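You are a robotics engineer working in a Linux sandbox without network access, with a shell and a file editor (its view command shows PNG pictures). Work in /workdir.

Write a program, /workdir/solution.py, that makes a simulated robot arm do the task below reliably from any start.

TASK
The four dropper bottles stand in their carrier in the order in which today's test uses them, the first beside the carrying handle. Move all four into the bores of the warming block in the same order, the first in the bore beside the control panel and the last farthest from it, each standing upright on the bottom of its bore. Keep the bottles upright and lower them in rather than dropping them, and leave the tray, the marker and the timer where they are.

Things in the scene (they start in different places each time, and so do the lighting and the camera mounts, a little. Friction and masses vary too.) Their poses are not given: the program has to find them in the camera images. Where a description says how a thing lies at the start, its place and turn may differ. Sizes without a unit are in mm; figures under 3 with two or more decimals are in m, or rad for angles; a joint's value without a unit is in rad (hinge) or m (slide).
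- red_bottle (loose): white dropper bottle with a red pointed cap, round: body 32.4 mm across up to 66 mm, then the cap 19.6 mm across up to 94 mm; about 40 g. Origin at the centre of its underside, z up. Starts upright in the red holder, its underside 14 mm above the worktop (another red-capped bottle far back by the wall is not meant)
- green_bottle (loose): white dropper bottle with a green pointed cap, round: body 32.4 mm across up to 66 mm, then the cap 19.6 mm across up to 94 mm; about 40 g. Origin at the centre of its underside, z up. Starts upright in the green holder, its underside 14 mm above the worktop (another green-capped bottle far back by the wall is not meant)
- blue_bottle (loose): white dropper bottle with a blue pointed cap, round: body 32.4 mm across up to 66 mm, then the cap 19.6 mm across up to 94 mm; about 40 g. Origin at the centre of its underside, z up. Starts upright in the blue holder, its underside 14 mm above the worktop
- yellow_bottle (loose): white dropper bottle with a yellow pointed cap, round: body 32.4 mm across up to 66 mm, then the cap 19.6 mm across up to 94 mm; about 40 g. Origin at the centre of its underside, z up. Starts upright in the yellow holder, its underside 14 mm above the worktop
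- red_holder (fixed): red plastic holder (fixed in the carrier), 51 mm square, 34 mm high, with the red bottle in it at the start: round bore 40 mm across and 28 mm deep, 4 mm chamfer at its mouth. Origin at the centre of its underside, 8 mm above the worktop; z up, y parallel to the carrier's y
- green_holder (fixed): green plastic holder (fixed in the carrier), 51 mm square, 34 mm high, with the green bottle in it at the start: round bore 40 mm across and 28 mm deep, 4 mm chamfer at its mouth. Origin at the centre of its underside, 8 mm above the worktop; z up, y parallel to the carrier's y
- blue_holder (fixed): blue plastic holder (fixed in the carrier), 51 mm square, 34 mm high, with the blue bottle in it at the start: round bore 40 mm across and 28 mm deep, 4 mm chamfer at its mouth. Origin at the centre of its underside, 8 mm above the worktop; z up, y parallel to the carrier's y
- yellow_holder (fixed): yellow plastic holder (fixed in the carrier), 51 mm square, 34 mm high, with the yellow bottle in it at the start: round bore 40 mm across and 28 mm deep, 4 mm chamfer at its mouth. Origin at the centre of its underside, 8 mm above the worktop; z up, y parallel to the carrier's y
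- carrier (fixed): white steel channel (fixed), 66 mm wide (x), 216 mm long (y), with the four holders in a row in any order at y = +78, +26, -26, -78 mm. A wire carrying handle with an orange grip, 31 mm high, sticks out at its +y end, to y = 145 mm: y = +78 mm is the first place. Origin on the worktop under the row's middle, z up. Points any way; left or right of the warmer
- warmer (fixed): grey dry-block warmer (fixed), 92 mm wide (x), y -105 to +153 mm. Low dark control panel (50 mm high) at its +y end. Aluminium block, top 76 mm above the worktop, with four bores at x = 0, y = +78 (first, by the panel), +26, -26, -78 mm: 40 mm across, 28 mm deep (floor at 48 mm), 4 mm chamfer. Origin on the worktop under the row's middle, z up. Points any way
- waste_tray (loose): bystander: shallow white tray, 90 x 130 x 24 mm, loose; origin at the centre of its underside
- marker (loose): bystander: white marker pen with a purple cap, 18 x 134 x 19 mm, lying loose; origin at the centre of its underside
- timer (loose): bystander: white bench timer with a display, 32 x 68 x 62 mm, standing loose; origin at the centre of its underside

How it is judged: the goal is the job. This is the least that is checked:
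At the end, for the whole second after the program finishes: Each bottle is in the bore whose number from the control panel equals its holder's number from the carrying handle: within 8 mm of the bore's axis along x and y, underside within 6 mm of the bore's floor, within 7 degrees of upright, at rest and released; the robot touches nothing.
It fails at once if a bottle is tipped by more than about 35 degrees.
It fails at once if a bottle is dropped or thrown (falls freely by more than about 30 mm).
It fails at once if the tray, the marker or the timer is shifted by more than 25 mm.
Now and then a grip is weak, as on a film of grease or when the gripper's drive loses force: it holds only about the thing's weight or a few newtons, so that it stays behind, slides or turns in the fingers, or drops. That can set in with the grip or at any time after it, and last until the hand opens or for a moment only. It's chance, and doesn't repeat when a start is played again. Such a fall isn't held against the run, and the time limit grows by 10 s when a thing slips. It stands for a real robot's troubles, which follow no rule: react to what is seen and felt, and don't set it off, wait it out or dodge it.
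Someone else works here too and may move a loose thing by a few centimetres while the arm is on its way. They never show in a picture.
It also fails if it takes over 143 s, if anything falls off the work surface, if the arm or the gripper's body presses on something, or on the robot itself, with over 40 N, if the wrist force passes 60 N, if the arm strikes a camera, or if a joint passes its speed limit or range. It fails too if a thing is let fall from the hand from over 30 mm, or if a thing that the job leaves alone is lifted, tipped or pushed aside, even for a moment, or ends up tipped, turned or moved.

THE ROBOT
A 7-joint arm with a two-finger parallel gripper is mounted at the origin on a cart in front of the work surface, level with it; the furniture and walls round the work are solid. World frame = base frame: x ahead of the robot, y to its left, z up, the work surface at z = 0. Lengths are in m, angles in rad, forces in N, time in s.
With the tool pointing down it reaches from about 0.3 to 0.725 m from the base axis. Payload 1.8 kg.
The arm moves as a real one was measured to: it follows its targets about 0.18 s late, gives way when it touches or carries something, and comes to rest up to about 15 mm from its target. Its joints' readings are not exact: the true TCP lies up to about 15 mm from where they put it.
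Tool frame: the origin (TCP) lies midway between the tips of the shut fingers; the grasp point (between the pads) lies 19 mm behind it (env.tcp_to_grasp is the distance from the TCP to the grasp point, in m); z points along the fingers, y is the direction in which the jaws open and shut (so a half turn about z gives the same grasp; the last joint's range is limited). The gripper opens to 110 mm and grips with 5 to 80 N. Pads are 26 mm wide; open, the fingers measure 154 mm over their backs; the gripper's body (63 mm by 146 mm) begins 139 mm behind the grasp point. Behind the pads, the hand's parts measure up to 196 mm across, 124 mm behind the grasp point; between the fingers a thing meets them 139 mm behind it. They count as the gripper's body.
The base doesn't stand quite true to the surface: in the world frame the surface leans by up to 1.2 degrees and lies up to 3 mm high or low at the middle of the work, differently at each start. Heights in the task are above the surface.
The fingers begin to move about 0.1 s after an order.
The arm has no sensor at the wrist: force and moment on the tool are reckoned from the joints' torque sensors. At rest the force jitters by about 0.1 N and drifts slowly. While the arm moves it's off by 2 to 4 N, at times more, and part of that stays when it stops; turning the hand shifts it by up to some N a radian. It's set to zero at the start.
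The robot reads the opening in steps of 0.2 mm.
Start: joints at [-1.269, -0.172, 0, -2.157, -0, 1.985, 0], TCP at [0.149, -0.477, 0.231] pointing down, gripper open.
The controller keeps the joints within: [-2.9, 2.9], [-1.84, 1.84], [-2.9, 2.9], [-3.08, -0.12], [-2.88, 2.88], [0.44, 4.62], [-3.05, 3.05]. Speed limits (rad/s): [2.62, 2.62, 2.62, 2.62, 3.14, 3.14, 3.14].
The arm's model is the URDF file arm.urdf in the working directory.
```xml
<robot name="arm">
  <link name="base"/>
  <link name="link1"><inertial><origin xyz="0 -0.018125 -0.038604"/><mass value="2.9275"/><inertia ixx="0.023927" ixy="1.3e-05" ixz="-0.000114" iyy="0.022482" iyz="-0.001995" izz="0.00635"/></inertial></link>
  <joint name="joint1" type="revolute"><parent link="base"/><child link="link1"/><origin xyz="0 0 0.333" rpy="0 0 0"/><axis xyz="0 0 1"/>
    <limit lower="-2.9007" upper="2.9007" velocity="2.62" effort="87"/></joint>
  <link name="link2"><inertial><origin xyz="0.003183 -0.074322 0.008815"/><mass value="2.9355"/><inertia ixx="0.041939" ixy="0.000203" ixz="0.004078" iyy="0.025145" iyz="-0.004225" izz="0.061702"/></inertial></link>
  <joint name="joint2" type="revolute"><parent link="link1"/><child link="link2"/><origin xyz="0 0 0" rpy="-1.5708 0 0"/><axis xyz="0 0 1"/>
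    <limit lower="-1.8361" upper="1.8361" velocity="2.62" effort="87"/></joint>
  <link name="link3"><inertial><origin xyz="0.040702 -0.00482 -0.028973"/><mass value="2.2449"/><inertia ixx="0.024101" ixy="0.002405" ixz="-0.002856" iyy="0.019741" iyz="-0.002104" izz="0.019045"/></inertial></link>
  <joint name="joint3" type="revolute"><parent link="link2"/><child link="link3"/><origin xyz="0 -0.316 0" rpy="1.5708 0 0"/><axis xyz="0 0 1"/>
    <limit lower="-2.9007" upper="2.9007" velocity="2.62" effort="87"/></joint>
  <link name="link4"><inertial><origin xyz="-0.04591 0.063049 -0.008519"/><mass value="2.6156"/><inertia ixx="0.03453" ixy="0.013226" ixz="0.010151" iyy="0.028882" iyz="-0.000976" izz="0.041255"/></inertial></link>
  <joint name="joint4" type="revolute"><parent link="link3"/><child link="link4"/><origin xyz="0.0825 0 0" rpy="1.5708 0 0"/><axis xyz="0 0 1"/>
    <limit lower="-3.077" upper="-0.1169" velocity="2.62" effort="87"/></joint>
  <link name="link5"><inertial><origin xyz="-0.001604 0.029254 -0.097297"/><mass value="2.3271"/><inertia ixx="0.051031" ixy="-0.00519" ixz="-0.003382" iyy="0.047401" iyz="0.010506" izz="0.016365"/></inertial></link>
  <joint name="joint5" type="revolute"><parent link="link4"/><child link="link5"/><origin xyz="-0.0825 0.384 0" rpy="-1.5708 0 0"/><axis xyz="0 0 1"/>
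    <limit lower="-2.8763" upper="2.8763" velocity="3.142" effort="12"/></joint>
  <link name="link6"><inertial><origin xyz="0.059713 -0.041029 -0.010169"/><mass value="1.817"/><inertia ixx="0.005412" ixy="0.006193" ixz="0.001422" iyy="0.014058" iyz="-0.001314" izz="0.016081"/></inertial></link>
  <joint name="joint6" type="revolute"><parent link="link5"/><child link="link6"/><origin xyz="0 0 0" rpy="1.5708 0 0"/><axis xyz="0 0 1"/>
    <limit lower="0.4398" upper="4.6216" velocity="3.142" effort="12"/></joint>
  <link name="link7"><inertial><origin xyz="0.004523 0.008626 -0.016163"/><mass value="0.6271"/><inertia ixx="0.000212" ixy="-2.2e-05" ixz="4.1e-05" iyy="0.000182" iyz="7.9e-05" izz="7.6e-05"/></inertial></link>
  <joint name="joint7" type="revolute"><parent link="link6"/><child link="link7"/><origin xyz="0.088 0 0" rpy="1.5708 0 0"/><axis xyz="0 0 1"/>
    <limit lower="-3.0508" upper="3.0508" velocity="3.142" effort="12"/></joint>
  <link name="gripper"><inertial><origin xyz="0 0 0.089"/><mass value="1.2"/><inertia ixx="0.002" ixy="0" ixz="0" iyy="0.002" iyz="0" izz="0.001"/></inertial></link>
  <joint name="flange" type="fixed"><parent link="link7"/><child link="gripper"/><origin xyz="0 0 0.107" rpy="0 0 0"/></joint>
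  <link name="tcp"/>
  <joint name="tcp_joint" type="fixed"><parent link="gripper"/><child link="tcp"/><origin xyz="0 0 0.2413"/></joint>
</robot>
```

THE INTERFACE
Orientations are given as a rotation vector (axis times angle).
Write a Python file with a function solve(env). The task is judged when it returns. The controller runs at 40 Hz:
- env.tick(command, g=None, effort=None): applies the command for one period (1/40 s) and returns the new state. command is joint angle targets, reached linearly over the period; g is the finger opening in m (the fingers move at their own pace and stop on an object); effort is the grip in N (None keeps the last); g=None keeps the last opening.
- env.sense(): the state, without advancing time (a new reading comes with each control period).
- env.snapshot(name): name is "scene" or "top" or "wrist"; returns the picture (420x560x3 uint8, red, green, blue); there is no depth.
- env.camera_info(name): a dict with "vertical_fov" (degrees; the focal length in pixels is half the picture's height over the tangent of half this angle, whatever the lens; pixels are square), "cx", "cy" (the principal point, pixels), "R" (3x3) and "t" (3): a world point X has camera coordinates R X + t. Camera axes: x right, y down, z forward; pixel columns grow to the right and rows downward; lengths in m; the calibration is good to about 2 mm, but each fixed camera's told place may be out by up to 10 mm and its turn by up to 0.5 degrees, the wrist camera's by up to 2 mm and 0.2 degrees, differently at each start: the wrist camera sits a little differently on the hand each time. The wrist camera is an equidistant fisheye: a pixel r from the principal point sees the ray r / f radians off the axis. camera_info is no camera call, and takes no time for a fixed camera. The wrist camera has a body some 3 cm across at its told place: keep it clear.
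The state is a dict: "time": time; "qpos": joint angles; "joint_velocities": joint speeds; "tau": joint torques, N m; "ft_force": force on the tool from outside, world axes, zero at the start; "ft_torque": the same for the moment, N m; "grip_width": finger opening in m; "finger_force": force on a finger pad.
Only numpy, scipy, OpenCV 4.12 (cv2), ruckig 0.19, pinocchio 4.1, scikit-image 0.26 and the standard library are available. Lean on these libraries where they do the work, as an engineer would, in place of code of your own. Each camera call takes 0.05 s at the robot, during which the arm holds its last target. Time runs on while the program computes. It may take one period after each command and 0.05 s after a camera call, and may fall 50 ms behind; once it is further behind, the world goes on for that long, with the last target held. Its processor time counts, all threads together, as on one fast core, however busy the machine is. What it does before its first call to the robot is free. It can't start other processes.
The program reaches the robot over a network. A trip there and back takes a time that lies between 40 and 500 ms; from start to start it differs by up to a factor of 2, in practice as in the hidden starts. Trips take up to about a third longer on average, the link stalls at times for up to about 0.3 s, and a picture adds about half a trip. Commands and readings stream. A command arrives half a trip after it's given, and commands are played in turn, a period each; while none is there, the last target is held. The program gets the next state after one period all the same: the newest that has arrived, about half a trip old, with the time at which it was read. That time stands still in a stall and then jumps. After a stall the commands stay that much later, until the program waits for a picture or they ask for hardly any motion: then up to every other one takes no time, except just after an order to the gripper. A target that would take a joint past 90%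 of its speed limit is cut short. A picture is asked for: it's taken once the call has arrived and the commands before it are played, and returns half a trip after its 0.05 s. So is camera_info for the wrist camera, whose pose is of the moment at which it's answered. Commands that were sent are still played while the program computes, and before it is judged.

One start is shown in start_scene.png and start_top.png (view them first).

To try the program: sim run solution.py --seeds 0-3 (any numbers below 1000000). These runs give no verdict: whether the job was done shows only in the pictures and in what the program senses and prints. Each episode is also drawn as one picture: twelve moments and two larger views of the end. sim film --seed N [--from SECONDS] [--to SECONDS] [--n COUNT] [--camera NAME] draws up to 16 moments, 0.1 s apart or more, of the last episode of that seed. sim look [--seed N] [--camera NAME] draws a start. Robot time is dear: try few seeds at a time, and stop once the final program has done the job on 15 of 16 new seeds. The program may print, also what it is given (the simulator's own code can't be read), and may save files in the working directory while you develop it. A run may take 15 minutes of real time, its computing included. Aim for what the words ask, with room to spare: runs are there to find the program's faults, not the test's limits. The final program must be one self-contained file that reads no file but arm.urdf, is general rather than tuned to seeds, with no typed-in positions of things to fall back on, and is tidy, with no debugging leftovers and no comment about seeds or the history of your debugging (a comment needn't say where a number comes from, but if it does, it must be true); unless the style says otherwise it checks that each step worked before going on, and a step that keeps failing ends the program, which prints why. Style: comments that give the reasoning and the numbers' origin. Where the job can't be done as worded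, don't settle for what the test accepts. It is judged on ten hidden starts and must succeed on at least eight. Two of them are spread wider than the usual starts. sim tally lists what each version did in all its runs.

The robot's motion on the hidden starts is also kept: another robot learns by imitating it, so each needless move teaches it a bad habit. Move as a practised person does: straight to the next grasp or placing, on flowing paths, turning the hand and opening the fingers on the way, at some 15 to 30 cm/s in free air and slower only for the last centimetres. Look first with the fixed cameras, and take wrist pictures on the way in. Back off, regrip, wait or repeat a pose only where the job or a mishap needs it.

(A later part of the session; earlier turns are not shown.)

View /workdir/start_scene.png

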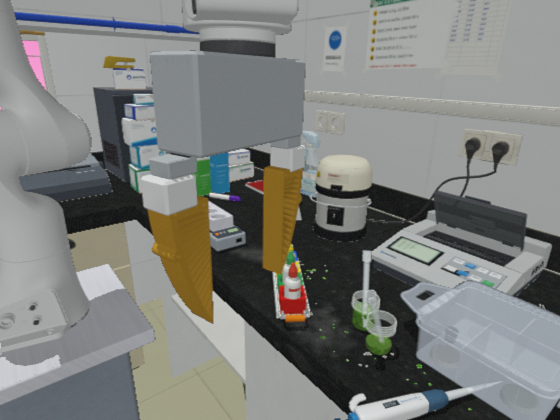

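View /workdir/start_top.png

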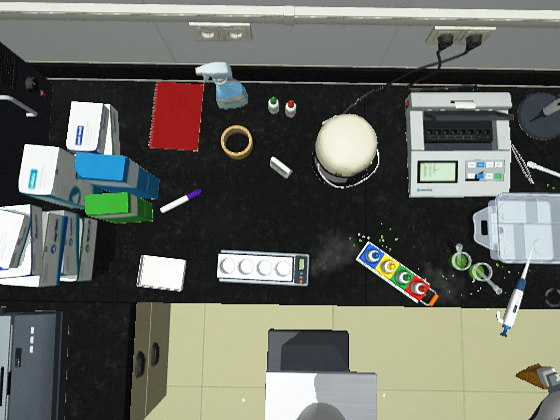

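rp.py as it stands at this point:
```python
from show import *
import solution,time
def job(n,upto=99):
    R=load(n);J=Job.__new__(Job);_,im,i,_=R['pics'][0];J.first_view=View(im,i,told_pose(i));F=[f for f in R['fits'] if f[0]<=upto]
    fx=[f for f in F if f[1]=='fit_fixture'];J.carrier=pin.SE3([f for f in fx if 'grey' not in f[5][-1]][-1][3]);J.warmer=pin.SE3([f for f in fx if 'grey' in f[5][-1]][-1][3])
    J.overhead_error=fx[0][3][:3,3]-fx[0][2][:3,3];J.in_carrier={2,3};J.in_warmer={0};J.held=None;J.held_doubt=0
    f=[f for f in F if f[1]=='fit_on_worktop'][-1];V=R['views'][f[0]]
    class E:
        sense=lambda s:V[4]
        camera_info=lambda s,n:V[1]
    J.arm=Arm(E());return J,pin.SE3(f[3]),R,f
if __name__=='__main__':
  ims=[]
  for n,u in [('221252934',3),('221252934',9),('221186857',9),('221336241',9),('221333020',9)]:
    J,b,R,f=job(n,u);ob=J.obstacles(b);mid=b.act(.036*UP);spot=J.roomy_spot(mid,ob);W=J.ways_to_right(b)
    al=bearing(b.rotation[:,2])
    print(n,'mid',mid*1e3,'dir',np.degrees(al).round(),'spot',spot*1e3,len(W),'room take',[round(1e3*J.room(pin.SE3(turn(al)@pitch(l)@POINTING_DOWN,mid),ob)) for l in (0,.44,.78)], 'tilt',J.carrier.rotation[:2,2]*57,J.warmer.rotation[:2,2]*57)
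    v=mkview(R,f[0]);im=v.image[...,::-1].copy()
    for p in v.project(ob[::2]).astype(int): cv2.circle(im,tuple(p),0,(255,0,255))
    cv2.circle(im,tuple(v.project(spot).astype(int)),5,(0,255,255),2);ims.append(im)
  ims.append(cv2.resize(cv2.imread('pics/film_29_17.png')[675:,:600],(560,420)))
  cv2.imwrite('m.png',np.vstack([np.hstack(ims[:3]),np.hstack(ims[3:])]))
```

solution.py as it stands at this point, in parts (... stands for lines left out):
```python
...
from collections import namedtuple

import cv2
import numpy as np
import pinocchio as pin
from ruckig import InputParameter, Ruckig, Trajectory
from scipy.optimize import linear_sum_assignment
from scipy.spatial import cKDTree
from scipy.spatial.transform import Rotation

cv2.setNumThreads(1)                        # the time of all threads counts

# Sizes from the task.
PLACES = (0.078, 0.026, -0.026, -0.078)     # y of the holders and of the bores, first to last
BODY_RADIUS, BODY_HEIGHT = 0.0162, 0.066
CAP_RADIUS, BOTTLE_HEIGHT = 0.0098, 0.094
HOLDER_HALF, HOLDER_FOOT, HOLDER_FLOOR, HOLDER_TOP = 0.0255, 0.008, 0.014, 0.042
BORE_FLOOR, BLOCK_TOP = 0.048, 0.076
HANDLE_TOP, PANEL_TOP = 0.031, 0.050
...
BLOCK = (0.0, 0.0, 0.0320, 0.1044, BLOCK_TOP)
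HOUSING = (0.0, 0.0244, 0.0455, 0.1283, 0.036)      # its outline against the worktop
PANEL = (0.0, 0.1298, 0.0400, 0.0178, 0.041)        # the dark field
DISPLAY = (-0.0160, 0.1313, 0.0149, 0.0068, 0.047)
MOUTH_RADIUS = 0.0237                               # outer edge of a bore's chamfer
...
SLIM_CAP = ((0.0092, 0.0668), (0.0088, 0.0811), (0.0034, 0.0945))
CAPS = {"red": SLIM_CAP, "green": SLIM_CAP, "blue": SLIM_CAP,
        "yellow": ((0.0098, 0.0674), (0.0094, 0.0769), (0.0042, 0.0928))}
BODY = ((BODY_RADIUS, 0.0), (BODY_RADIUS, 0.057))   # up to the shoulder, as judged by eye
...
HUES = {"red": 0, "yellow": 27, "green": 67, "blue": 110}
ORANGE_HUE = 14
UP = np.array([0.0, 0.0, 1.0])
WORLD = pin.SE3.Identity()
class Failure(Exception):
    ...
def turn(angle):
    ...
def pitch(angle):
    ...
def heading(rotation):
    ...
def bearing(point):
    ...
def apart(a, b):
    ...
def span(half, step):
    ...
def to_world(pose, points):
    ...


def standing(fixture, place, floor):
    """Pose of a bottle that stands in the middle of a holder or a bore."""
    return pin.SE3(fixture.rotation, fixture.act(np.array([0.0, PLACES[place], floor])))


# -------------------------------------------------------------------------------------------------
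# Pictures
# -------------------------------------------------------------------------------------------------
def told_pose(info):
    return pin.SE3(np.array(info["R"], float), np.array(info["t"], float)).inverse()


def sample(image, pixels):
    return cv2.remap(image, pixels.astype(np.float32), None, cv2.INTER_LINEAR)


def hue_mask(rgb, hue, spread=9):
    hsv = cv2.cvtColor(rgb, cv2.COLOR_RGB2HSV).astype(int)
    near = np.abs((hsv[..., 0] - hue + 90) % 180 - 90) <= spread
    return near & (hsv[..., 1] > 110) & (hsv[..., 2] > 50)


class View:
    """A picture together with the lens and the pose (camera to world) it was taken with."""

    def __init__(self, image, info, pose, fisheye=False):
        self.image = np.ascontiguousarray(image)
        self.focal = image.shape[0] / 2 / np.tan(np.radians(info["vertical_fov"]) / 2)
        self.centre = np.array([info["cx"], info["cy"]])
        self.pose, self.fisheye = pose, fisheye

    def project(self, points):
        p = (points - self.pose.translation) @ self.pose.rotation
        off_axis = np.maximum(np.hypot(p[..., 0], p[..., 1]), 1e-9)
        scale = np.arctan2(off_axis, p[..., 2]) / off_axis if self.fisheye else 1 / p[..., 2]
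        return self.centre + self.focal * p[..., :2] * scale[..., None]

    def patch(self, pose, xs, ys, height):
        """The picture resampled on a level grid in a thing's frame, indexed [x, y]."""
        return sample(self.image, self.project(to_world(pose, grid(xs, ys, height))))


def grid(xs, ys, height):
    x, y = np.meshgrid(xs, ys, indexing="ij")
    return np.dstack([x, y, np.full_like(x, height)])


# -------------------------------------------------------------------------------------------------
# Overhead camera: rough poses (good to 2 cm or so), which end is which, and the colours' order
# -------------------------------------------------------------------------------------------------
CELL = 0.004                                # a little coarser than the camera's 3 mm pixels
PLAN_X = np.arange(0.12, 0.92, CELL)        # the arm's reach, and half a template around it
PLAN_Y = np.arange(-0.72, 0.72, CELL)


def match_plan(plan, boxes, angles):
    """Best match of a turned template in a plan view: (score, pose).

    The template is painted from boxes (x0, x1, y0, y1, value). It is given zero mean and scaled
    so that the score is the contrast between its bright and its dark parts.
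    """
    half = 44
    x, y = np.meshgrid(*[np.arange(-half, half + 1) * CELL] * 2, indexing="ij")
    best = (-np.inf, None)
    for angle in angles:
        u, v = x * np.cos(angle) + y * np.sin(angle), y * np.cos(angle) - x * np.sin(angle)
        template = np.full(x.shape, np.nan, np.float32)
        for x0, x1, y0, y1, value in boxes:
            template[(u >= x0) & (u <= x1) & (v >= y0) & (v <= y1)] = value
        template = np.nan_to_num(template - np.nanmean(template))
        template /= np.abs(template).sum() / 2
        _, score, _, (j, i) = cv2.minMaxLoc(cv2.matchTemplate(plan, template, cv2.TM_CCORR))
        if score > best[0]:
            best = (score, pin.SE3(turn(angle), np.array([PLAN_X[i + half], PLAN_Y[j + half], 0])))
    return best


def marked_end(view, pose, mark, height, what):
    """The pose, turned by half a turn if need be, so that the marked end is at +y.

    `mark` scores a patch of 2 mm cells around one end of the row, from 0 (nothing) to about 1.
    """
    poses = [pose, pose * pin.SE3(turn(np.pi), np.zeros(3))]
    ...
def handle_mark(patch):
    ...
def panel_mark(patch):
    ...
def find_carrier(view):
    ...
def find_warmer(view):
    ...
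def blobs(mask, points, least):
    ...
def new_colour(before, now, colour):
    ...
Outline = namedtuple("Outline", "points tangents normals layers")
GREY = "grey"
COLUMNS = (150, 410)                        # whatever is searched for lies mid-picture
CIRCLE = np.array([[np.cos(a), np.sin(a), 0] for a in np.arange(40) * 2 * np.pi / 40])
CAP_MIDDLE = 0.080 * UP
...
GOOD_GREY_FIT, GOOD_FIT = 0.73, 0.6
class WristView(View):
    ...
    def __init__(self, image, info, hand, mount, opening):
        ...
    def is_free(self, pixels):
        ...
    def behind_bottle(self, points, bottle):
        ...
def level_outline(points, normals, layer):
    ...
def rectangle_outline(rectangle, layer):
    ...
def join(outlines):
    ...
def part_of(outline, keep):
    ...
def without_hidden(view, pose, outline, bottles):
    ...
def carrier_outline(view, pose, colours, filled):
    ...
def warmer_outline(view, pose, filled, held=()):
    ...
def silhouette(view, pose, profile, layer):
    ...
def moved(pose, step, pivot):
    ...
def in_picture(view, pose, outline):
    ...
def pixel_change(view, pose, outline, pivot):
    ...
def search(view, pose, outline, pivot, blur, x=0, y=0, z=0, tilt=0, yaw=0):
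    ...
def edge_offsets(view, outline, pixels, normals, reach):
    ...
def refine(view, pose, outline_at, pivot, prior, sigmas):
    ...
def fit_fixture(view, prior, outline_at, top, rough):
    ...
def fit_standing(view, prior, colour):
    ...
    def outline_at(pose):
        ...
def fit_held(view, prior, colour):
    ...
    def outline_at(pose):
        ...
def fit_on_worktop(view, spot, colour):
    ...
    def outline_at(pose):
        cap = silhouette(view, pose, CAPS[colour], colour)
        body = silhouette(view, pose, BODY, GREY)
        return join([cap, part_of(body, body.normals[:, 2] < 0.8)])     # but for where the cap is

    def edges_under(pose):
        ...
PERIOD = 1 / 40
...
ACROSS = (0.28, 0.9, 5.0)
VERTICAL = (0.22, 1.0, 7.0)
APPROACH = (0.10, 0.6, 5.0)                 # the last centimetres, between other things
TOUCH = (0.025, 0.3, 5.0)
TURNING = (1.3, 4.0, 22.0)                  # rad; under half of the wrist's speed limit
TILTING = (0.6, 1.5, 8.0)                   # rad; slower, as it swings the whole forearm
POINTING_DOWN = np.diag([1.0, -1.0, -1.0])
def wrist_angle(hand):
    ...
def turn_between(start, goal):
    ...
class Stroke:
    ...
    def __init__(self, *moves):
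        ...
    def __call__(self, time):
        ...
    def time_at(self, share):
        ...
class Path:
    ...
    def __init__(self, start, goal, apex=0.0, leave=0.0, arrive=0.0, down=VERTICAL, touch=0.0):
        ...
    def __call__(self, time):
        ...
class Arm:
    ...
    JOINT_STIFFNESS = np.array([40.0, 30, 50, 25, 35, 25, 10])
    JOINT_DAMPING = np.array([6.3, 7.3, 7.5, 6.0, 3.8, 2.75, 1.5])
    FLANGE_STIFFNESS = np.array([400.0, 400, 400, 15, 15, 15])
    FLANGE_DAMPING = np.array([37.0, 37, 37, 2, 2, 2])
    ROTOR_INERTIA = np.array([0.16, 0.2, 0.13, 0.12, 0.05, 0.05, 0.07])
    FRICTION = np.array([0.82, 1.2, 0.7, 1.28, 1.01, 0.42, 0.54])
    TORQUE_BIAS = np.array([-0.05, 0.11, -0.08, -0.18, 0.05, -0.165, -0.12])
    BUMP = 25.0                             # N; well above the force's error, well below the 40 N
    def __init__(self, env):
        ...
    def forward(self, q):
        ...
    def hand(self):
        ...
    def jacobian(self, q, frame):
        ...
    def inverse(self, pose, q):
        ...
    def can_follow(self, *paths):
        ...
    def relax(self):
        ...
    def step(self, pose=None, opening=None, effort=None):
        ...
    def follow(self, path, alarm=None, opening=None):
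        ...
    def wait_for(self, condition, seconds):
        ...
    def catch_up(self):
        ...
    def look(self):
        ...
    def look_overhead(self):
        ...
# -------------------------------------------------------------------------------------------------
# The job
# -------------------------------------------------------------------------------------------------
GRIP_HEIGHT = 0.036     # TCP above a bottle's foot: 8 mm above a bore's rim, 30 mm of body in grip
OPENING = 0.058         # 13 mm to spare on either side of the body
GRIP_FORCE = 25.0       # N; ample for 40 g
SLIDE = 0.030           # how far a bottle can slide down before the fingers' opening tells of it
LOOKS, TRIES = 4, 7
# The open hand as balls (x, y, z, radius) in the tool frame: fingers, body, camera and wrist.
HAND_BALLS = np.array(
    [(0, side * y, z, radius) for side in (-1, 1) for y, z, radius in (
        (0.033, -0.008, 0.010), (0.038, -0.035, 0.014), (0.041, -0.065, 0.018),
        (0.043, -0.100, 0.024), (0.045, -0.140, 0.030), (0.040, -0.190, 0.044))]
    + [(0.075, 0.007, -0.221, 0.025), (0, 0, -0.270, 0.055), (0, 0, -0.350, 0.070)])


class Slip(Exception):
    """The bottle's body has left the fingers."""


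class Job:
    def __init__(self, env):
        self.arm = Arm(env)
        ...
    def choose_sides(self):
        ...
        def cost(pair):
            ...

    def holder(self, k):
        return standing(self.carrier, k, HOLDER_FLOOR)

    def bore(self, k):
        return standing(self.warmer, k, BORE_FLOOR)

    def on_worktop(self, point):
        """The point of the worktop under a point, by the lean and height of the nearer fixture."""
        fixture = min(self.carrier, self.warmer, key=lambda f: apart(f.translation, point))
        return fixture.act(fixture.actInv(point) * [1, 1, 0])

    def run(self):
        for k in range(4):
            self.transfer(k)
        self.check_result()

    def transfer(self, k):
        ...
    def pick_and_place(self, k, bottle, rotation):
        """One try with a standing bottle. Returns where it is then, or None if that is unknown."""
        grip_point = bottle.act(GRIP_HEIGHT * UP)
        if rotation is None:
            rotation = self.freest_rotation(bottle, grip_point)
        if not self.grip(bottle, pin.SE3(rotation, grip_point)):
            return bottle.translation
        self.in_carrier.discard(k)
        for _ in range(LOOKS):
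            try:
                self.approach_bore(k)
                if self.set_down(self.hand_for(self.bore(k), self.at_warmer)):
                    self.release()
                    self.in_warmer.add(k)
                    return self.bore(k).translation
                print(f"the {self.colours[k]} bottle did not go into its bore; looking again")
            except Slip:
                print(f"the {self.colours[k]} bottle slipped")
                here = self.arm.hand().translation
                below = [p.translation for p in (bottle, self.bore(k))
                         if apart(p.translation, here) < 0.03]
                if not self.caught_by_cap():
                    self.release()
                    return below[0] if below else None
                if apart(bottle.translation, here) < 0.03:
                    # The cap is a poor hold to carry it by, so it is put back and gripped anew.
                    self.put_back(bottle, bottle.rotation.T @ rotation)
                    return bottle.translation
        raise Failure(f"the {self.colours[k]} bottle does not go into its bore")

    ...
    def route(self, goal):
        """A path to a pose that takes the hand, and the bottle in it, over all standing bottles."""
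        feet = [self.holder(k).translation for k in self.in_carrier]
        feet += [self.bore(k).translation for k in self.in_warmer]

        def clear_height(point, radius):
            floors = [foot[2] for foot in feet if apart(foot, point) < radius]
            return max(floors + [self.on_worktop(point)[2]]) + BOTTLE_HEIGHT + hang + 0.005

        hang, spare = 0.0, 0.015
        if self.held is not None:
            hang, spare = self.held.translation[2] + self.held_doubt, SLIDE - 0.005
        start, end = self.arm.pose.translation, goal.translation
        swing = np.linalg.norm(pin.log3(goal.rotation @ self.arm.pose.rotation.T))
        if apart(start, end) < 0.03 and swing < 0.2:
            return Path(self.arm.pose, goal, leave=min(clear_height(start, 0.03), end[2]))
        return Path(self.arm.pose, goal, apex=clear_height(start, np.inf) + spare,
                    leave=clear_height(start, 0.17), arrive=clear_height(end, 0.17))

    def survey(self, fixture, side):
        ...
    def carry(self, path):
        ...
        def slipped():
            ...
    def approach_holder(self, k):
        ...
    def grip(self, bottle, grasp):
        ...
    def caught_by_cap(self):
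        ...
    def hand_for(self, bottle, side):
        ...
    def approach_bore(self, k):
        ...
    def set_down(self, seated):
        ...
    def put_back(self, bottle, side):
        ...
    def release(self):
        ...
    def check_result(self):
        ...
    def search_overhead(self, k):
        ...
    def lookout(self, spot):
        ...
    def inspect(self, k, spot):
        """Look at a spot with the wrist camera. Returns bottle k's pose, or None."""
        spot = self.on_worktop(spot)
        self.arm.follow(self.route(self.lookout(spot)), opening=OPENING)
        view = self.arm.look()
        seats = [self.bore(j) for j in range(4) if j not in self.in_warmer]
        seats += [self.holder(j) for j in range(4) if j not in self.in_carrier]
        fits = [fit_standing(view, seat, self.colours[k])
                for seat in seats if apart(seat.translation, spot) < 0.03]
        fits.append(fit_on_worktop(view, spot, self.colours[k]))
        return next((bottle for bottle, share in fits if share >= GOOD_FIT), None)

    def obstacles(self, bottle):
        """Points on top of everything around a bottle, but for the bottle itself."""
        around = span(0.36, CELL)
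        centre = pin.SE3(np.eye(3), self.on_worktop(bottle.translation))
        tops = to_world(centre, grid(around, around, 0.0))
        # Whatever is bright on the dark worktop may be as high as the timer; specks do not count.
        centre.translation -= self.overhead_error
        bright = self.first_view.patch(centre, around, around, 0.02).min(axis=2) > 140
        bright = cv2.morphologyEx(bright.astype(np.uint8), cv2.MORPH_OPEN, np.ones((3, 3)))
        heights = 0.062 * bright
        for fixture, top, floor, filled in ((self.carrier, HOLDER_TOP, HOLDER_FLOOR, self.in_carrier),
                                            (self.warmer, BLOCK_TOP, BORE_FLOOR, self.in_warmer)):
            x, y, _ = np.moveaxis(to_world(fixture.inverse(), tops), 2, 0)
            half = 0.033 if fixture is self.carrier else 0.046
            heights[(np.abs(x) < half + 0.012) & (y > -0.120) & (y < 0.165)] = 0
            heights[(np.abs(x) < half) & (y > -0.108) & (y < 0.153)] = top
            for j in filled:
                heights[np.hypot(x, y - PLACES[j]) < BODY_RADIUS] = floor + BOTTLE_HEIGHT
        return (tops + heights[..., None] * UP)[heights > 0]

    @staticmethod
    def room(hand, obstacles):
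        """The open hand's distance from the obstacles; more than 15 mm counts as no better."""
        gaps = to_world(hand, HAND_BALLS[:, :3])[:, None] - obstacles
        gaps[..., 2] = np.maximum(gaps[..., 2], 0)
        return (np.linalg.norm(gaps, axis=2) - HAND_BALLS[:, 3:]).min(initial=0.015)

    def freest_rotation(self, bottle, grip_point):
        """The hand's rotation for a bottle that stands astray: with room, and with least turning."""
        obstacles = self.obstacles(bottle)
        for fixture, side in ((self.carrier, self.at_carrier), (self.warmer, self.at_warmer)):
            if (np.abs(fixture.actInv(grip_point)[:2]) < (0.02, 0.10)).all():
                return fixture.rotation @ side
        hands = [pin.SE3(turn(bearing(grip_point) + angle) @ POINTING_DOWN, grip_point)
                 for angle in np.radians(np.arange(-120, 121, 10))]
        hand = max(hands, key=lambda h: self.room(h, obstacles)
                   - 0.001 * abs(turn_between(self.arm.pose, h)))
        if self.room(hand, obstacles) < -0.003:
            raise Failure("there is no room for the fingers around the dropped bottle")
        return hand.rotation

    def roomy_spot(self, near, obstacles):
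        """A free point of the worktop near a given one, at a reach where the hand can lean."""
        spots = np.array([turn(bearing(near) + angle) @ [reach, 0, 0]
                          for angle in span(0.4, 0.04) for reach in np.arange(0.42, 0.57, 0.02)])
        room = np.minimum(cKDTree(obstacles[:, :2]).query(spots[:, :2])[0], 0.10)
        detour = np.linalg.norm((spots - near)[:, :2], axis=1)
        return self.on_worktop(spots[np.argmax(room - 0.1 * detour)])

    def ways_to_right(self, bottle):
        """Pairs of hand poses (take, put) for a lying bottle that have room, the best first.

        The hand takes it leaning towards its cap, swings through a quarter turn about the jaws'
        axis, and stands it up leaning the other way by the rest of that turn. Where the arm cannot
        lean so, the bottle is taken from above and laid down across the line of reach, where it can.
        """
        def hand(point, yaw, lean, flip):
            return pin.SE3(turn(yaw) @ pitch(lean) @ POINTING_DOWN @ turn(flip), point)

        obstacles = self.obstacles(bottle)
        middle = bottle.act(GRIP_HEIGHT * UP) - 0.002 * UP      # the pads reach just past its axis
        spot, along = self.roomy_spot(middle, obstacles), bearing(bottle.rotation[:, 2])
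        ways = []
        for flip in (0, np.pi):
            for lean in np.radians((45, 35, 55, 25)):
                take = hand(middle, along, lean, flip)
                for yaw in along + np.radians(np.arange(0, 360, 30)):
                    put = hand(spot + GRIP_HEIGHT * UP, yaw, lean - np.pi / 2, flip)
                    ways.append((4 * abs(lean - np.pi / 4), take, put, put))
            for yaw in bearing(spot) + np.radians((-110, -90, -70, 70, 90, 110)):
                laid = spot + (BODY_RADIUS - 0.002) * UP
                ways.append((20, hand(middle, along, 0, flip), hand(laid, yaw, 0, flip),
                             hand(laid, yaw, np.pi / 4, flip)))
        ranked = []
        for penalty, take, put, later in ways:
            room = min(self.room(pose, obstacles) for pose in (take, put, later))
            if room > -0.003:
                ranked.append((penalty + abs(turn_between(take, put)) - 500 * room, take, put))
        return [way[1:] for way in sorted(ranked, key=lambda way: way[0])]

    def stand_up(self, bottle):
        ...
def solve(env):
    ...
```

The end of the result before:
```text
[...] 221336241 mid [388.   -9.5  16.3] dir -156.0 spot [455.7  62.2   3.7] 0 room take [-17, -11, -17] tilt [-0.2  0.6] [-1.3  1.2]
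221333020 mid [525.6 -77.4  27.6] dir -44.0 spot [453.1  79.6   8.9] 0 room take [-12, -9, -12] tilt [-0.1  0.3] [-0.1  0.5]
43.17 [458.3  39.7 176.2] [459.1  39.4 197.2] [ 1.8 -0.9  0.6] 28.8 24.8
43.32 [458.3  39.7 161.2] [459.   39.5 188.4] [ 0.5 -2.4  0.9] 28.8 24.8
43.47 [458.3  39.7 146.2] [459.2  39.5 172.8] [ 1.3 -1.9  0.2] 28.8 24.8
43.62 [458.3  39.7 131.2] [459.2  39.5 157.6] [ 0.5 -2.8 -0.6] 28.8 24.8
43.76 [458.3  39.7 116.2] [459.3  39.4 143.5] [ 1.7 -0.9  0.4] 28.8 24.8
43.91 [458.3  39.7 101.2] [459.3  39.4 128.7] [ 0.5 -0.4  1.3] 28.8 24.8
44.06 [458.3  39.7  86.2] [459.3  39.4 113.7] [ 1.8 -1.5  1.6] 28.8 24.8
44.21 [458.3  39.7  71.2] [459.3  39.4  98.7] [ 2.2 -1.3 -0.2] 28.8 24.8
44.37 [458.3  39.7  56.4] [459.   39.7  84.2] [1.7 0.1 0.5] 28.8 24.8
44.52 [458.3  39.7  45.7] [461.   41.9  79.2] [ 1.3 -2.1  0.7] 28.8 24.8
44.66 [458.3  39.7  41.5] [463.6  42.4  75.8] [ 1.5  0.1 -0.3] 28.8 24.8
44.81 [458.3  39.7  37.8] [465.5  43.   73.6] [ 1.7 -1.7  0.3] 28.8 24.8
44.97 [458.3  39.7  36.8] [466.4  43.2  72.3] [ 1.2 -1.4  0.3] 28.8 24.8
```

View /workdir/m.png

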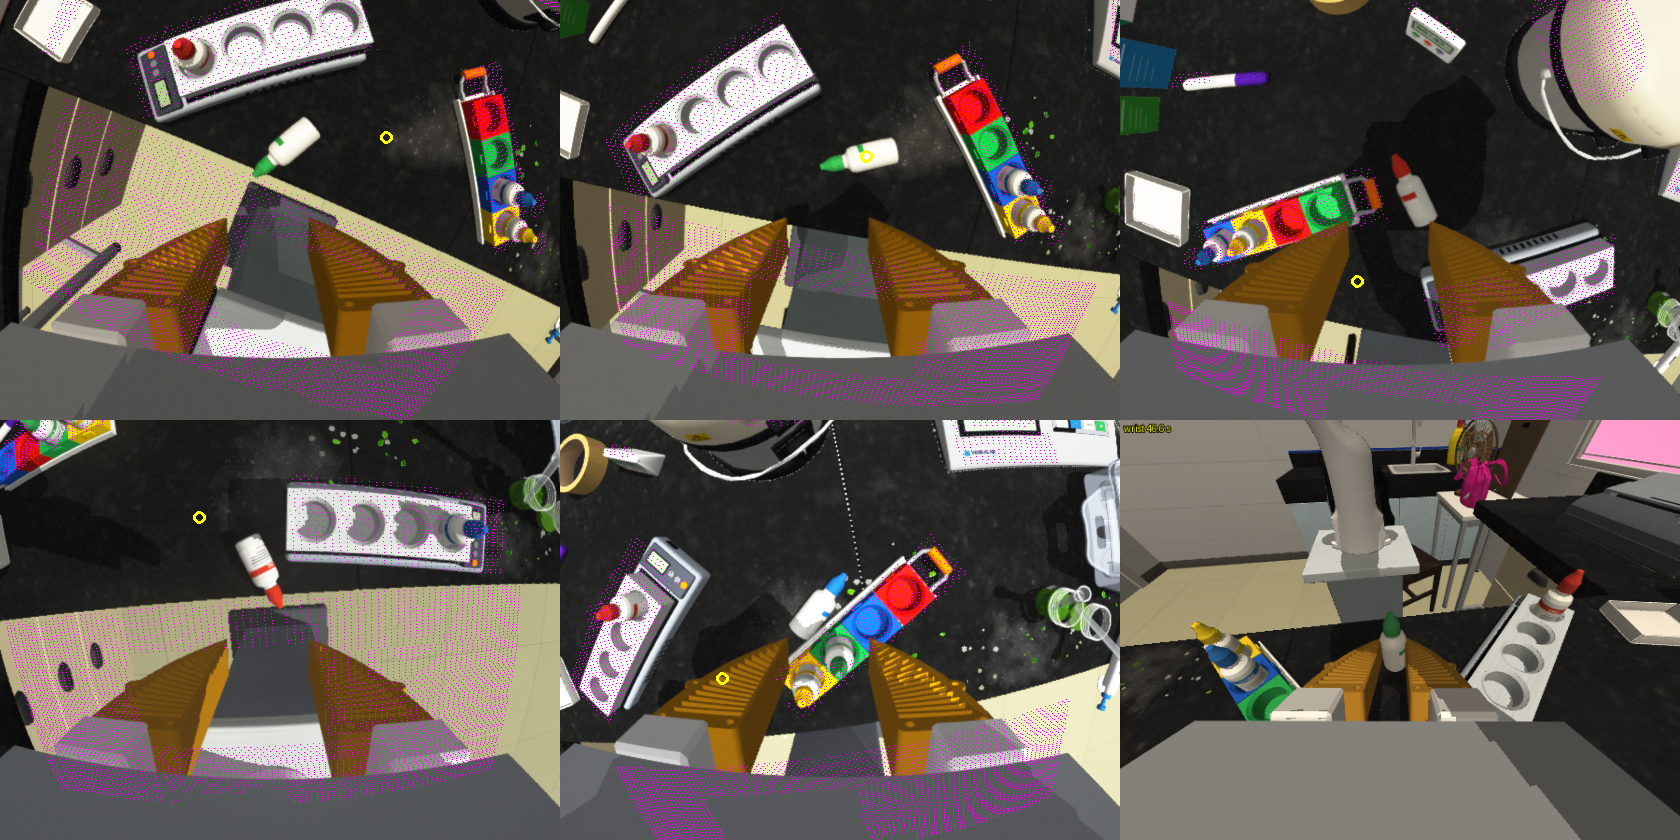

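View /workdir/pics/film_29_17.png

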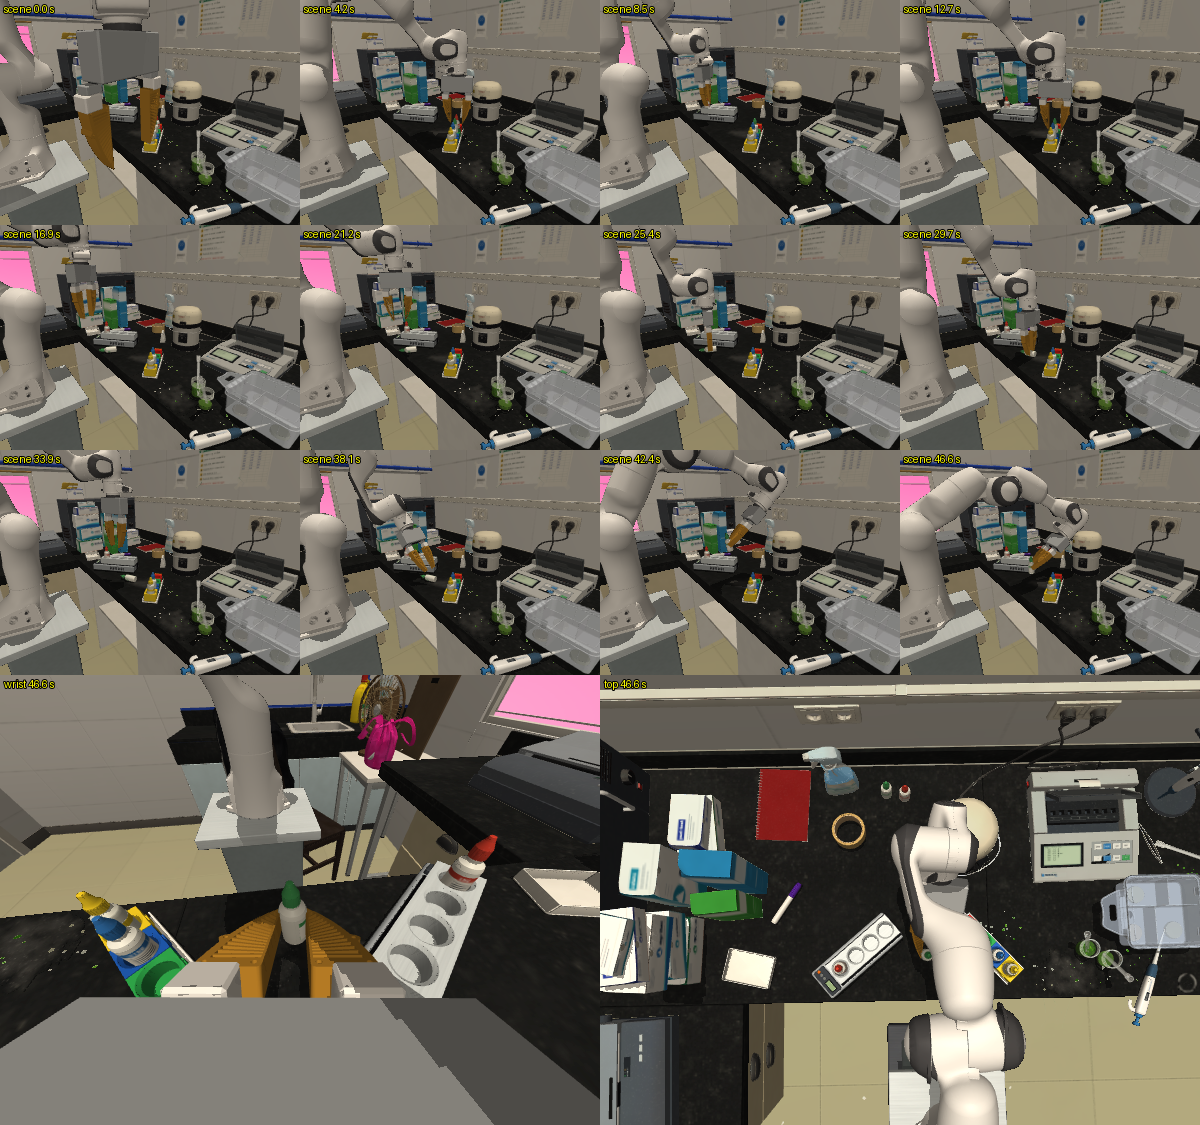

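```bash
cd /workdir; python - <<'E'
s=open('solution.py').read()
def rep(a,b):
    global s
    assert s.count(a)==1,a
    s=s.replace(a,b)
rep("from scipy.spatial import cKDTree\n","")
a=s.index('# The open hand as balls');b=s.index('class Slip(')
s=s[:a]+'\n\n'+s[b:]
a=s.index('# -------------------------------------------------------------------------------------------------\n# The job')
s=s[:a]+'''# -------------------------------------------------------------------------------------------------
# Room for the hand, needed only to get a dropped bottle back
# -------------------------------------------------------------------------------------------------
class Surroundings:
    """What stands on the worktop, as a map of the distance to the things of each height."""

    # The open hand as balls (x, y, z, radius) in the tool frame: fingers, body, camera and wrist.
    BALLS = np.array(
        [(0, side * y, z, radius) for side in (-1, 1) for y, z, radius in (
            (0.024, -0.008, 0.010), (0.029, -0.035, 0.012), (0.033, -0.065, 0.016),
            (0.038, -0.100, 0.022), (0.045, -0.140, 0.030), (0.040, -0.190, 0.044))]
        + [(0.075, 0.007, -0.221, 0.025), (0, 0, -0.270, 0.055), (0, 0, -0.350, 0.075)])

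    def __init__(self, view, error, carrier, warmer, bottles):
        """`error` is what must be added to places in the overhead view; `bottles` are standing."""
        def bright(height, least_size):
            plan = view.patch(pin.SE3(np.eye(3), -error), PLAN_X, PLAN_Y, height).max(axis=2) > 120
            disc = cv2.getStructuringElement(cv2.MORPH_ELLIPSE, (round(least_size / CELL),) * 2)
            plan = cv2.morphologyEx(plan.astype(np.uint8), cv2.MORPH_OPEN, disc)
            # What reaches back to the robot's base is the floor, seen beyond the worktop's edge.
            labels = cv2.connectedComponents(plan)[1]
            floor = (plan > 0) & np.isin(labels, labels[:20])
            return (plan > 0) & ~floor, floor

        def within(fixture, half_x, y0, y1):
            x, y, _ = np.moveaxis(to_world(fixture.inverse(), cells), 2, 0)
            return (np.abs(x) < half_x) & (y > y0) & (y < y1)

        # One picture does not tell heights. Small things are taken to be as high as the timer,
        # and those wider than the tray as high as the centrifuge (24 cm by triangulation).
        cells = grid(PLAN_X, PLAN_Y, 0.0)
        (low, floor), (tall, _) = bright(0.02, 0.012), bright(0.2, 0.1)
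        low &= ~within(carrier, 0.055, -0.130, 0.165) & ~within(warmer, 0.065, -0.130, 0.170)
        things = [(0.062, low), (0.24, cv2.dilate(tall.astype(np.uint8), np.ones((9, 9))) > 0),
                  (HANDLE_TOP, within(carrier, 0.033, -0.108, 0.108)
                   | within(carrier, 0.022, 0.108, 0.145)),
                  (HOLDER_TOP, within(carrier, HOLDER_HALF, -0.104, 0.104)),
                  (PANEL_TOP, within(warmer, 0.046, -0.105, 0.153)),
                  (BLOCK_TOP, within(warmer, BLOCK[2], -BLOCK[3], BLOCK[3]))]
        things += [(b.translation[2] - carrier.translation[2] + BOTTLE_HEIGHT,
                    within(b, BODY_RADIUS, -BODY_RADIUS, BODY_RADIUS)) for b in bottles]
        self.tops = np.array([top for top, _ in things]) + carrier.translation[2]
        self.distances = np.dstack([self.distance_map(mask) for _, mask in things])
        self.to_edge = self.distance_map(floor)

    @staticmethod
    def distance_map(mask):
        return CELL * cv2.distanceTransform((~mask).astype(np.uint8), cv2.DIST_L2, 5)

    @staticmethod
    def cells_of(points):
        return tuple(np.clip(np.rint((points[:, i] - axis[0]) / CELL).astype(int), 0, len(axis) - 1)
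                     for i, axis in enumerate((PLAN_X, PLAN_Y)))

    def room(self, hand):
        """The open hand's distance from everything; more than 15 mm counts as no better."""
        centres = to_world(hand, self.BALLS[:, :3])
        gaps = np.hypot(self.distances[self.cells_of(centres)],
                        np.maximum(centres[:, 2:] - self.tops, 0))
        return (gaps - self.BALLS[:, 3:]).min(initial=0.015)

    def free_spot(self, near):
        """A roomy place near a point, away from the edge and at a reach where the hand can lean."""
        spots = np.array([turn(bearing(near) + angle) @ [reach, 0, 0]
                          for angle in span(0.5, 0.04) for reach in np.arange(0.44, 0.57, 0.02)])
        cells = self.cells_of(spots)
        room = np.minimum(self.distances[cells].min(axis=1), self.to_edge[cells]).clip(max=0.10)
        return spots[np.argmax(room - 0.1 * np.linalg.norm((spots - near)[:, :2], axis=1))]


'''+s[a:]
a=s.index('    def obstacles(');b=s.index('    def freest_rotation')
s=s[:a]+'''    def surroundings(self):
        return Surroundings(self.first_view, self.overhead_error, self.carrier, self.warmer,
                            self.standing_bottles())

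'''+s[b:]
a=s.index('    def roomy_spot');b=s.index('    def ways_to_right')
s=s[:a]+s[b:]
rep("def freest_rotation(self, bottle, grip_point):","def freest_rotation(self, grip_point):");rep("self.freest_rotation(bottle, grip_point)","self.freest_rotation(grip_point)")
rep('''least turning."""
        obstacles = self.obstacles(bottle)
''','''least turning."""
''')
rep('''        hand = max(hands, key=lambda h: self.room(h, obstacles)
                   - 0.001 * abs(turn_between(self.arm.pose, h)))
        if self.room(hand, obstacles) < -0.003:''','''        room = self.surroundings().room
        hand = max(hands, key=lambda h: room(h) - 0.001 * abs(turn_between(self.arm.pose, h)))
        if room(hand) < LEAST_ROOM:''')
rep("        obstacles = self.obstacles(bottle)\n","        around = self.surroundings()\n")
rep("spot, along = self.roomy_spot(middle, obstacles), bearing(bottle.rotation[:, 2])","spot, along = self.on_worktop(around.free_spot(middle)), bearing(bottle.rotation[:, 2])")
rep("min(self.room(pose, obstacles) for pose in (take, put, later))\n            if room > -0.003:","min(around.room(pose) for pose in (take, put, later))\n            if room > LEAST_ROOM:")
rep("LOOKS, TRIES = 4, 7\n","LEAST_ROOM = -0.004     # for the hand astray; the soft arm takes no harm from grazing by so much\nLOOKS, TRIES = 4, 7     # pictures per approach, and approaches per bottle, before giving up\n")
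a=s.index('    def on_worktop');b=s.index('    def run(self)')
s=s[:a]+'''    def standing_bottles(self):
        return [self.holder(k) for k in self.in_carrier] + [self.bore(k) for k in self.in_warmer]

    def on_worktop(self, point):
        """The point of the worktop under a point; its height is taken from the two fixtures'."""
        feet = np.array([self.carrier.translation, self.warmer.translation])
        nearness = [1 / (apart(foot, point) + 0.01) for foot in feet]
        return np.r_[point[:2], np.average(feet[:, 2], weights=nearness)]

'''+s[b:]
rep('''        feet = [self.holder(k).translation for k in self.in_carrier]
        feet += [self.bore(k).translation for k in self.in_warmer]
''','''        feet = [bottle.translation for bottle in self.standing_bottles()]
''')
rep('''        return Surroundings(self''','''        return Surroundings(self''')
# the lying fit: sample the body's straight sides and lower the bar for it
rep('''        body = silhouette(view, pose, BODY, GREY)
        return join([cap, part_of(body, body.normals[:, 2] < 0.8)])     # but for where the cap is
''','''        body = silhouette(view, pose, BODY, GREY)
        return join([cap, part_of(body, body.normals[:, 2] < 0.8)])     # but for where the cap is
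''')
rep('''        fits.append(fit_on_worktop(view, spot, self.colours[k]))
        return next((bottle for bottle, share in fits if share >= GOOD_FIT), None)
''','''        for bottle, share in fits:
            if share >= GOOD_FIT:
                return bottle
        # The body's rounded ends are not modelled, so less of this outline is found.
        bottle, share = fit_on_worktop(view, spot, self.colours[k])
        return bottle if share >= 0.45 else None
''')
open('solution.py','w').write(s)
s=open('rp.py').read();s=s[:s.index("if __name__")]+'''
ims=[]
for n,u in [('221252934',3),('221252934',9),('221186857',9),('221336241',9),('221333020',9),('221041135',3)]:
    J,b,R,f=job(n,u);t=time.process_time();S=J.surroundings();mid=b.act(.036*UP);spot=J.on_worktop(S.free_spot(mid));W=J.ways_to_right(b);al=bearing(b.rotation[:,2])
    got=[]
    def fo(*a,**k): raise KeyError
    cf=J.arm.can_follow
    def c2(*p):
        r=cf(*p);got.append((r,p[2].start,p[3](99)));return r
    J.arm.follow=fo;J.arm.can_follow=c2
    try:J.stand_up(b)
    except KeyError: pass
    except Failure as e: print(e)
    print(n,'mid',mid*1e3,'dir',np.degrees(al).round(),'spot',spot*1e3,len(W),'room',[round(1e3*S.room(pin.SE3(turn(al)@pitch(l)@POINTING_DOWN,mid))) for l in (0,.44,.78)],len(got),got and (got[-1][1].rotation[:,2],got[-1][2].rotation[:,2]),time.process_time()-t)
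    H=((S.distances==0)*S.tops).max(2);im=cv2.applyColorMap((H*1000).astype(np.uint8),cv2.COLORMAP_TURBO);im[S.to_edge==0]=128
    for p,c in ((mid,(255,255,255)),(spot,(0,255,255))): i=S.cells_of(p[None]);cv2.circle(im,(int(i[1][0]),int(i[0][0])),3,c,-1)
    ims.append(cv2.resize(im[::-1,::-1],None,fx=1.5,fy=1.5))
cv2.imwrite('m.png',np.vstack([np.hstack(ims[:3]),np.hstack(ims[3:])]))
''';open('rp.py','w').write(s)
E
python rp.py
```

View /workdir/m.png

```text
righting a fallen bottle
221252934 mid [398.6 152.4  18. ] dir 156.0 spot [458.3  39.1   7.1] 80 room [15, 15, 15] 2 (array([ 0.6, -0.3, -0.7]), array([-0.4,  0.6, -0.7])) 0.4769694000000002
righting a fallen bottle
221252934 mid [458.1  39.7  18.5] dir 111.0 spot [458.3  39.7   7.1] 83 room [15, 15, 15] 5 (array([ 0.3, -0.7, -0.7]), array([ 0.4,  0.5, -0.7])) 0.4351813390000001
righting a fallen bottle
221186857 mid [577.9  97.6  22.1] dir 43.0 spot [435.6 147.9   7.3] 27 room [15, 11, -4] 4 (array([-0.4, -0.4, -0.8]), array([ 0.6,  0.6, -0.6])) 0.4268332610000001
righting a fallen bottle
221336241 mid [388.   -9.5  16.3] dir -156.0 spot [455.8  62.1   7.4] 75 room [-2, -6, 4] 64 (array([ 0.,  0., -1.]), array([ 0.,  0., -1.])) 0.9289701939999997
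righting a fallen bottle
the fallen bottle lies where the hand cannot right it
221333020 mid [525.6 -77.4  27.6] dir -44.0 spot [453.1  79.5   9.3] 0 room [-12, -10, -10] 0 [] 0.3038873559999997
righting a fallen bottle
221041135 mid [462.8 -30.5  12.2] dir -144.0 spot [460.    6.5   4.1] 80 room [15, 15, 15] 1 (array([ 0.6,  0.4, -0.7]), array([-0.6, -0.4, -0.7])) 0.34994854700000033
```

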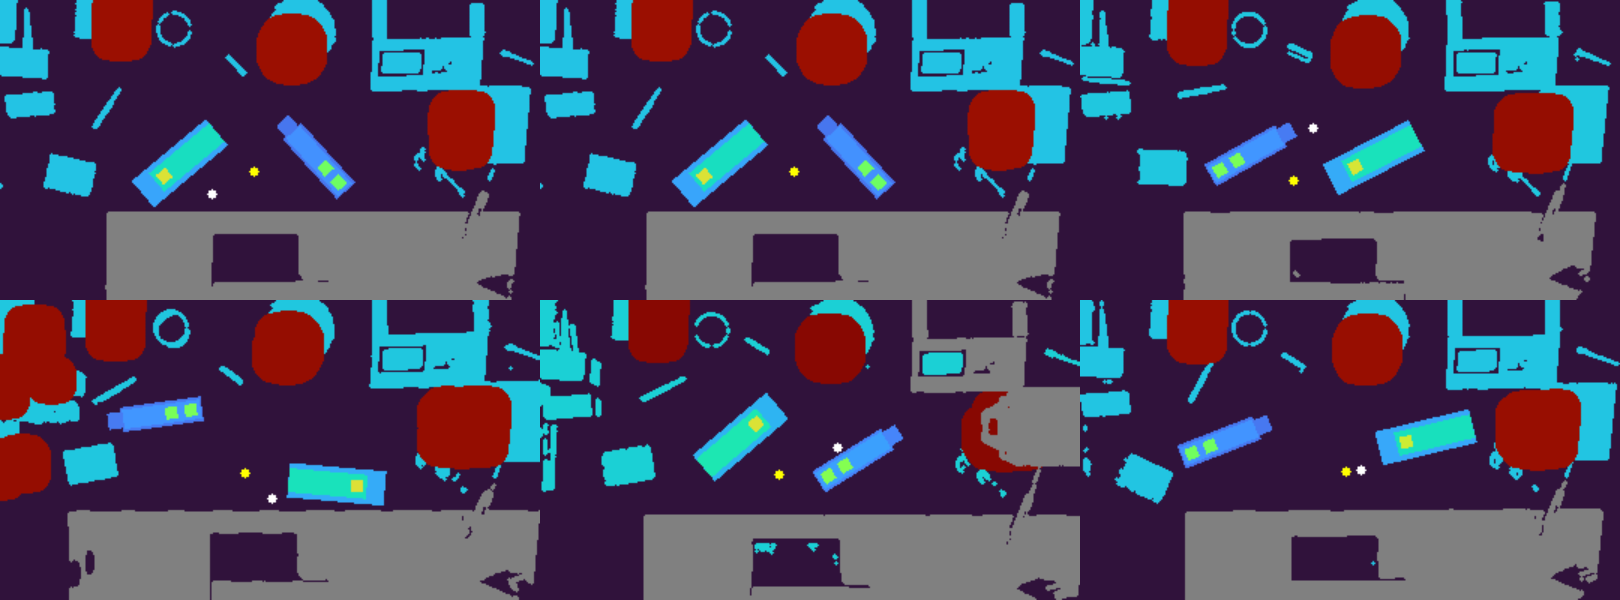

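```bash
cd /workdir; cat solution.py rec.py f_drop.py > dev.py; sim run dev.py --seeds 17-18 | grep -v "^ *v[0-9]* \(fixture\|standing\)";  sim run dev.py --seeds 20 | grep -v "^ *v[0-9]* \(fixture\|standing\)"
cat > f_slide.py <<'E'

def FAULT(S, g, effort):
    # let the bottle slide: a short release on the way (grips 1, 2) or during the lift (grip 3)
    j = S.get('job'); n = S['n']
    if j and j.held is not None and n in (1, 2, 3):
        S['t'] += 1
        t = S['t'] - {1: 50, 2: 50, 3: 14}[n]
        if t == 0: return 0.0335, None
        if t == {1: 2, 2: 3, 3: 3}[n]: return 0.0, None
    return g, effort
E
cat solution.py rec.py f_slide.py > dev2.py; sim run dev2.py --seeds 22
```

```text
seed 17: ran (59.53 s, 0.45 s of it while the program computed)
  peaks (forces smoothed over 0.04 s; joint_speed as a share of its limit): {'wrist_N': 5.38, 'joint_speed': 0.57}
  printed:
       v1 held 0.91 [-0.7, -0.9, -0.3] [-0.0, -0.0, 0.0] |   v1 fixture 1.00 [7.6, 8.1, 3.9] [-0.0, -2.0, -0.0] |   t 8.8 seat True [1.7, -0.7, 1.0]
    the green bottle slipped
       v3 on_worktop 0.71 [65.0, -28.1, 12.5] [-111.0, 29.0, 111.0] |righting a fallen bottle
       t 31.1 seat True [0.7, 0.5, -14.1]
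       v4 on_worktop 0.79 [4.5, 4.2, -2.8] [0.0, -0.0, -0.0] |   v5 held 1.00 [0.6, -0.8, 1.0] [-0.0, 0.0, -0.0] |   v5 fixture 0.99 [-0.8, -0.4, -0.1] [0.0, 0.0, -0.0] |   t 39.8 seat True [1.4, -1.3, 0.5]
       v7 held 1.00 [-0.2, -0.7, -0.5] [-0.0, -0.0, 0.0] |   v7 fixture 0.97 [-0.7, -0.8, -0.2] [0.0, -0.0, -0.0] |   t 48.3 seat True [0.7, 0.2, 1.3]
       v9 held 1.00 [-0.4, -0.7, -0.2] [-0.0, -0.0, 0.0] |   v9 fixture 0.92 [-0.6, 0.0, -0.2] [0.0, 0.0, -0.0] |   t 56.8 seat True [1.2, -1.4, 1.0]
    all four bottles are in the warmer: red, green, blue, yellow
    d/q221632271.pkl
seed 18: ran (72.98 s, 0.53 s of it while the program computed)
  peaks (forces smoothed over 0.04 s; joint_speed as a share of its limit): {'wrist_N': 5.63, 'joint_speed': 0.63}
  printed:
       v1 held 1.00 [-0.1, -0.3, 0.7] [-0.0, 0.0, -0.0] |   v1 fixture 0.96 [-2.8, -9.2, 0.7] [-1.0, -2.0, 0.0] |   t 9.3 seat True [1.1, -1.4, 1.0]
    the red bottle slipped
       v3 on_worktop 0.78 [-76.9, -21.3, 11.0] [-6.0, 90.0, 6.0] |righting a fallen bottle
       t 28.0 seat True [0.8, 0.2, -8.2]
       v4 on_worktop 0.78 [28.7, -73.4, 11.3] [-85.0, 58.0, 85.0] |righting a fallen bottle
       t 42.2 seat True [2.1, -0.2, -10.0]
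       v5 on_worktop 0.66 [2.7, 1.6, -0.8] [0.0, -0.0, 0.0] |   v6 held 1.00 [0.3, -0.4, 0.4] [0.0, 0.0, -0.0] |   v6 fixture 0.93 [-1.0, -0.8, -0.5] [-0.0, 0.0, -0.0] |   t 51.8 seat True [1.1, -1.1, 1.7]
       v8 held 0.97 [0.3, 0.2, 0.0] [-0.0, 0.0, 0.0] |   v8 fixture 1.00 [-0.9, -0.3, -0.6] [0.0, -0.0, 0.0] |   t 60.5 seat True [-0.3, -0.9, 1.2]
       v10 held 0.97 [0.1, 0.3, -0.3] [-0.0, -0.0, 0.0] |   v10 fixture 0.94 [-0.9, -0.5, 0.8] [0.0, 0.0, -0.0] |   t 70.2 seat True [0.0, 0.6, 1.1]
    all four bottles are in the warmer: green, red, yellow, blue
    d/q221667418.pkl
seed 17 drawn, picture: /workdir/pics/film_33_17.png
seed 18 drawn, picture: /workdir/pics/film_33_18.png
2 run
seed 20: ran (23.97 s, 0.58 s of it while the program computed)
  peaks (forces smoothed over 0.04 s; joint_speed as a share of its limit): {'wrist_N': 4.82, 'joint_speed': 0.4}
  printed:
       v1 held 1.00 [-0.3, -0.2, -0.6] [-0.0, -0.0, 0.0] |   v1 fixture 0.96 [8.5, 7.9, 0.4] [1.0, 1.0, -0.0] |   t 11.1 seat True [-0.0, -0.3, 0.5]
    the red bottle slipped
       v3 on_worktop 0.61 [65.1, 21.6, 13.6] [118.0, 18.0, -118.0] |righting a fallen bottle
    Stopped: the fallen bottle lies where the hand cannot right it
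    d/q221744717.pkl
seed 20 drawn, picture: /workdir/pics/film_34_20.png
1 run
seed 22: ran (39.38 s, 0.24 s of it while the program computed)
  peaks (forces smoothed over 0.04 s; joint_speed as a share of its limit): {'wrist_N': 6.03, 'joint_speed': 0.44}
  printed:
       v0 fixture 0.97 [11.7, -8.8, 6.4] [-0.0, 0.0, 1.0] |   v0 standing 1.00 [-0.2, 1.0, -0.1] 
       v1 held 0.97 [0.0, -0.3, -0.3] [-0.0, -0.0, 0.0] |   v1 fixture 0.99 [-9.6, 8.4, -1.0] [-0.0, 1.0, 1.0] |   t 10.8 seat True [1.5, -0.2, 2.3]
       v2 fixture 0.96 [-1.3, -0.9, 0.3] [-0.0, 0.0, 0.0] |   v2 standing 0.96 [-0.1, -0.1, -0.1] 
       v3 held 1.00 [1.4, -0.4, -5.8] [-0.0, -1.0, -0.0] |   v3 fixture 0.95 [0.0, 0.0, -0.5] [-0.0, 0.0, -0.0] |   t 19.9 seat True [2.0, 0.2, 4.0]
       v4 fixture 0.96 [-0.7, 0.2, -2.8] [-0.0, -0.0, -0.0] |   v4 standing 1.00 [-0.1, -0.1, -0.1] 
       v5 held 1.00 [1.3, -0.5, -5.9] [-0.0, -1.0, -0.0] |   v5 fixture 0.98 [-0.2, -0.2, -0.1] [0.0, 0.0, 0.0] |   t 28.4 seat True [1.2, 0.3, 1.7]
       v6 fixture 0.92 [-0.6, 0.2, -2.1] [-0.0, -0.0, -0.0] |   v6 standing 1.00 [-0.4, -0.4, -0.1] 
       v7 held 1.00 [0.5, -0.4, 0.6] [-0.0, 0.0, -0.0] |   v7 fixture 0.95 [-0.1, 0.6, 0.4] [0.0, 0.0, -0.0] |   t 36.7 seat True [0.3, -0.5, 0.0]
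       v8 standing 1.00 [-2.2, -1.6, -0.1] 
       v8 standing 1.00 [-1.7, -1.2, -0.0] 
       v8 standing 1.00 [-1.8, 0.3, -0.0] 
    all four bottles are in the warmer: yellow, green, red, blue
    d/q221882224.pkl
seed 22 drawn, picture: /workdir/pics/film_35_22.png
1 run
```

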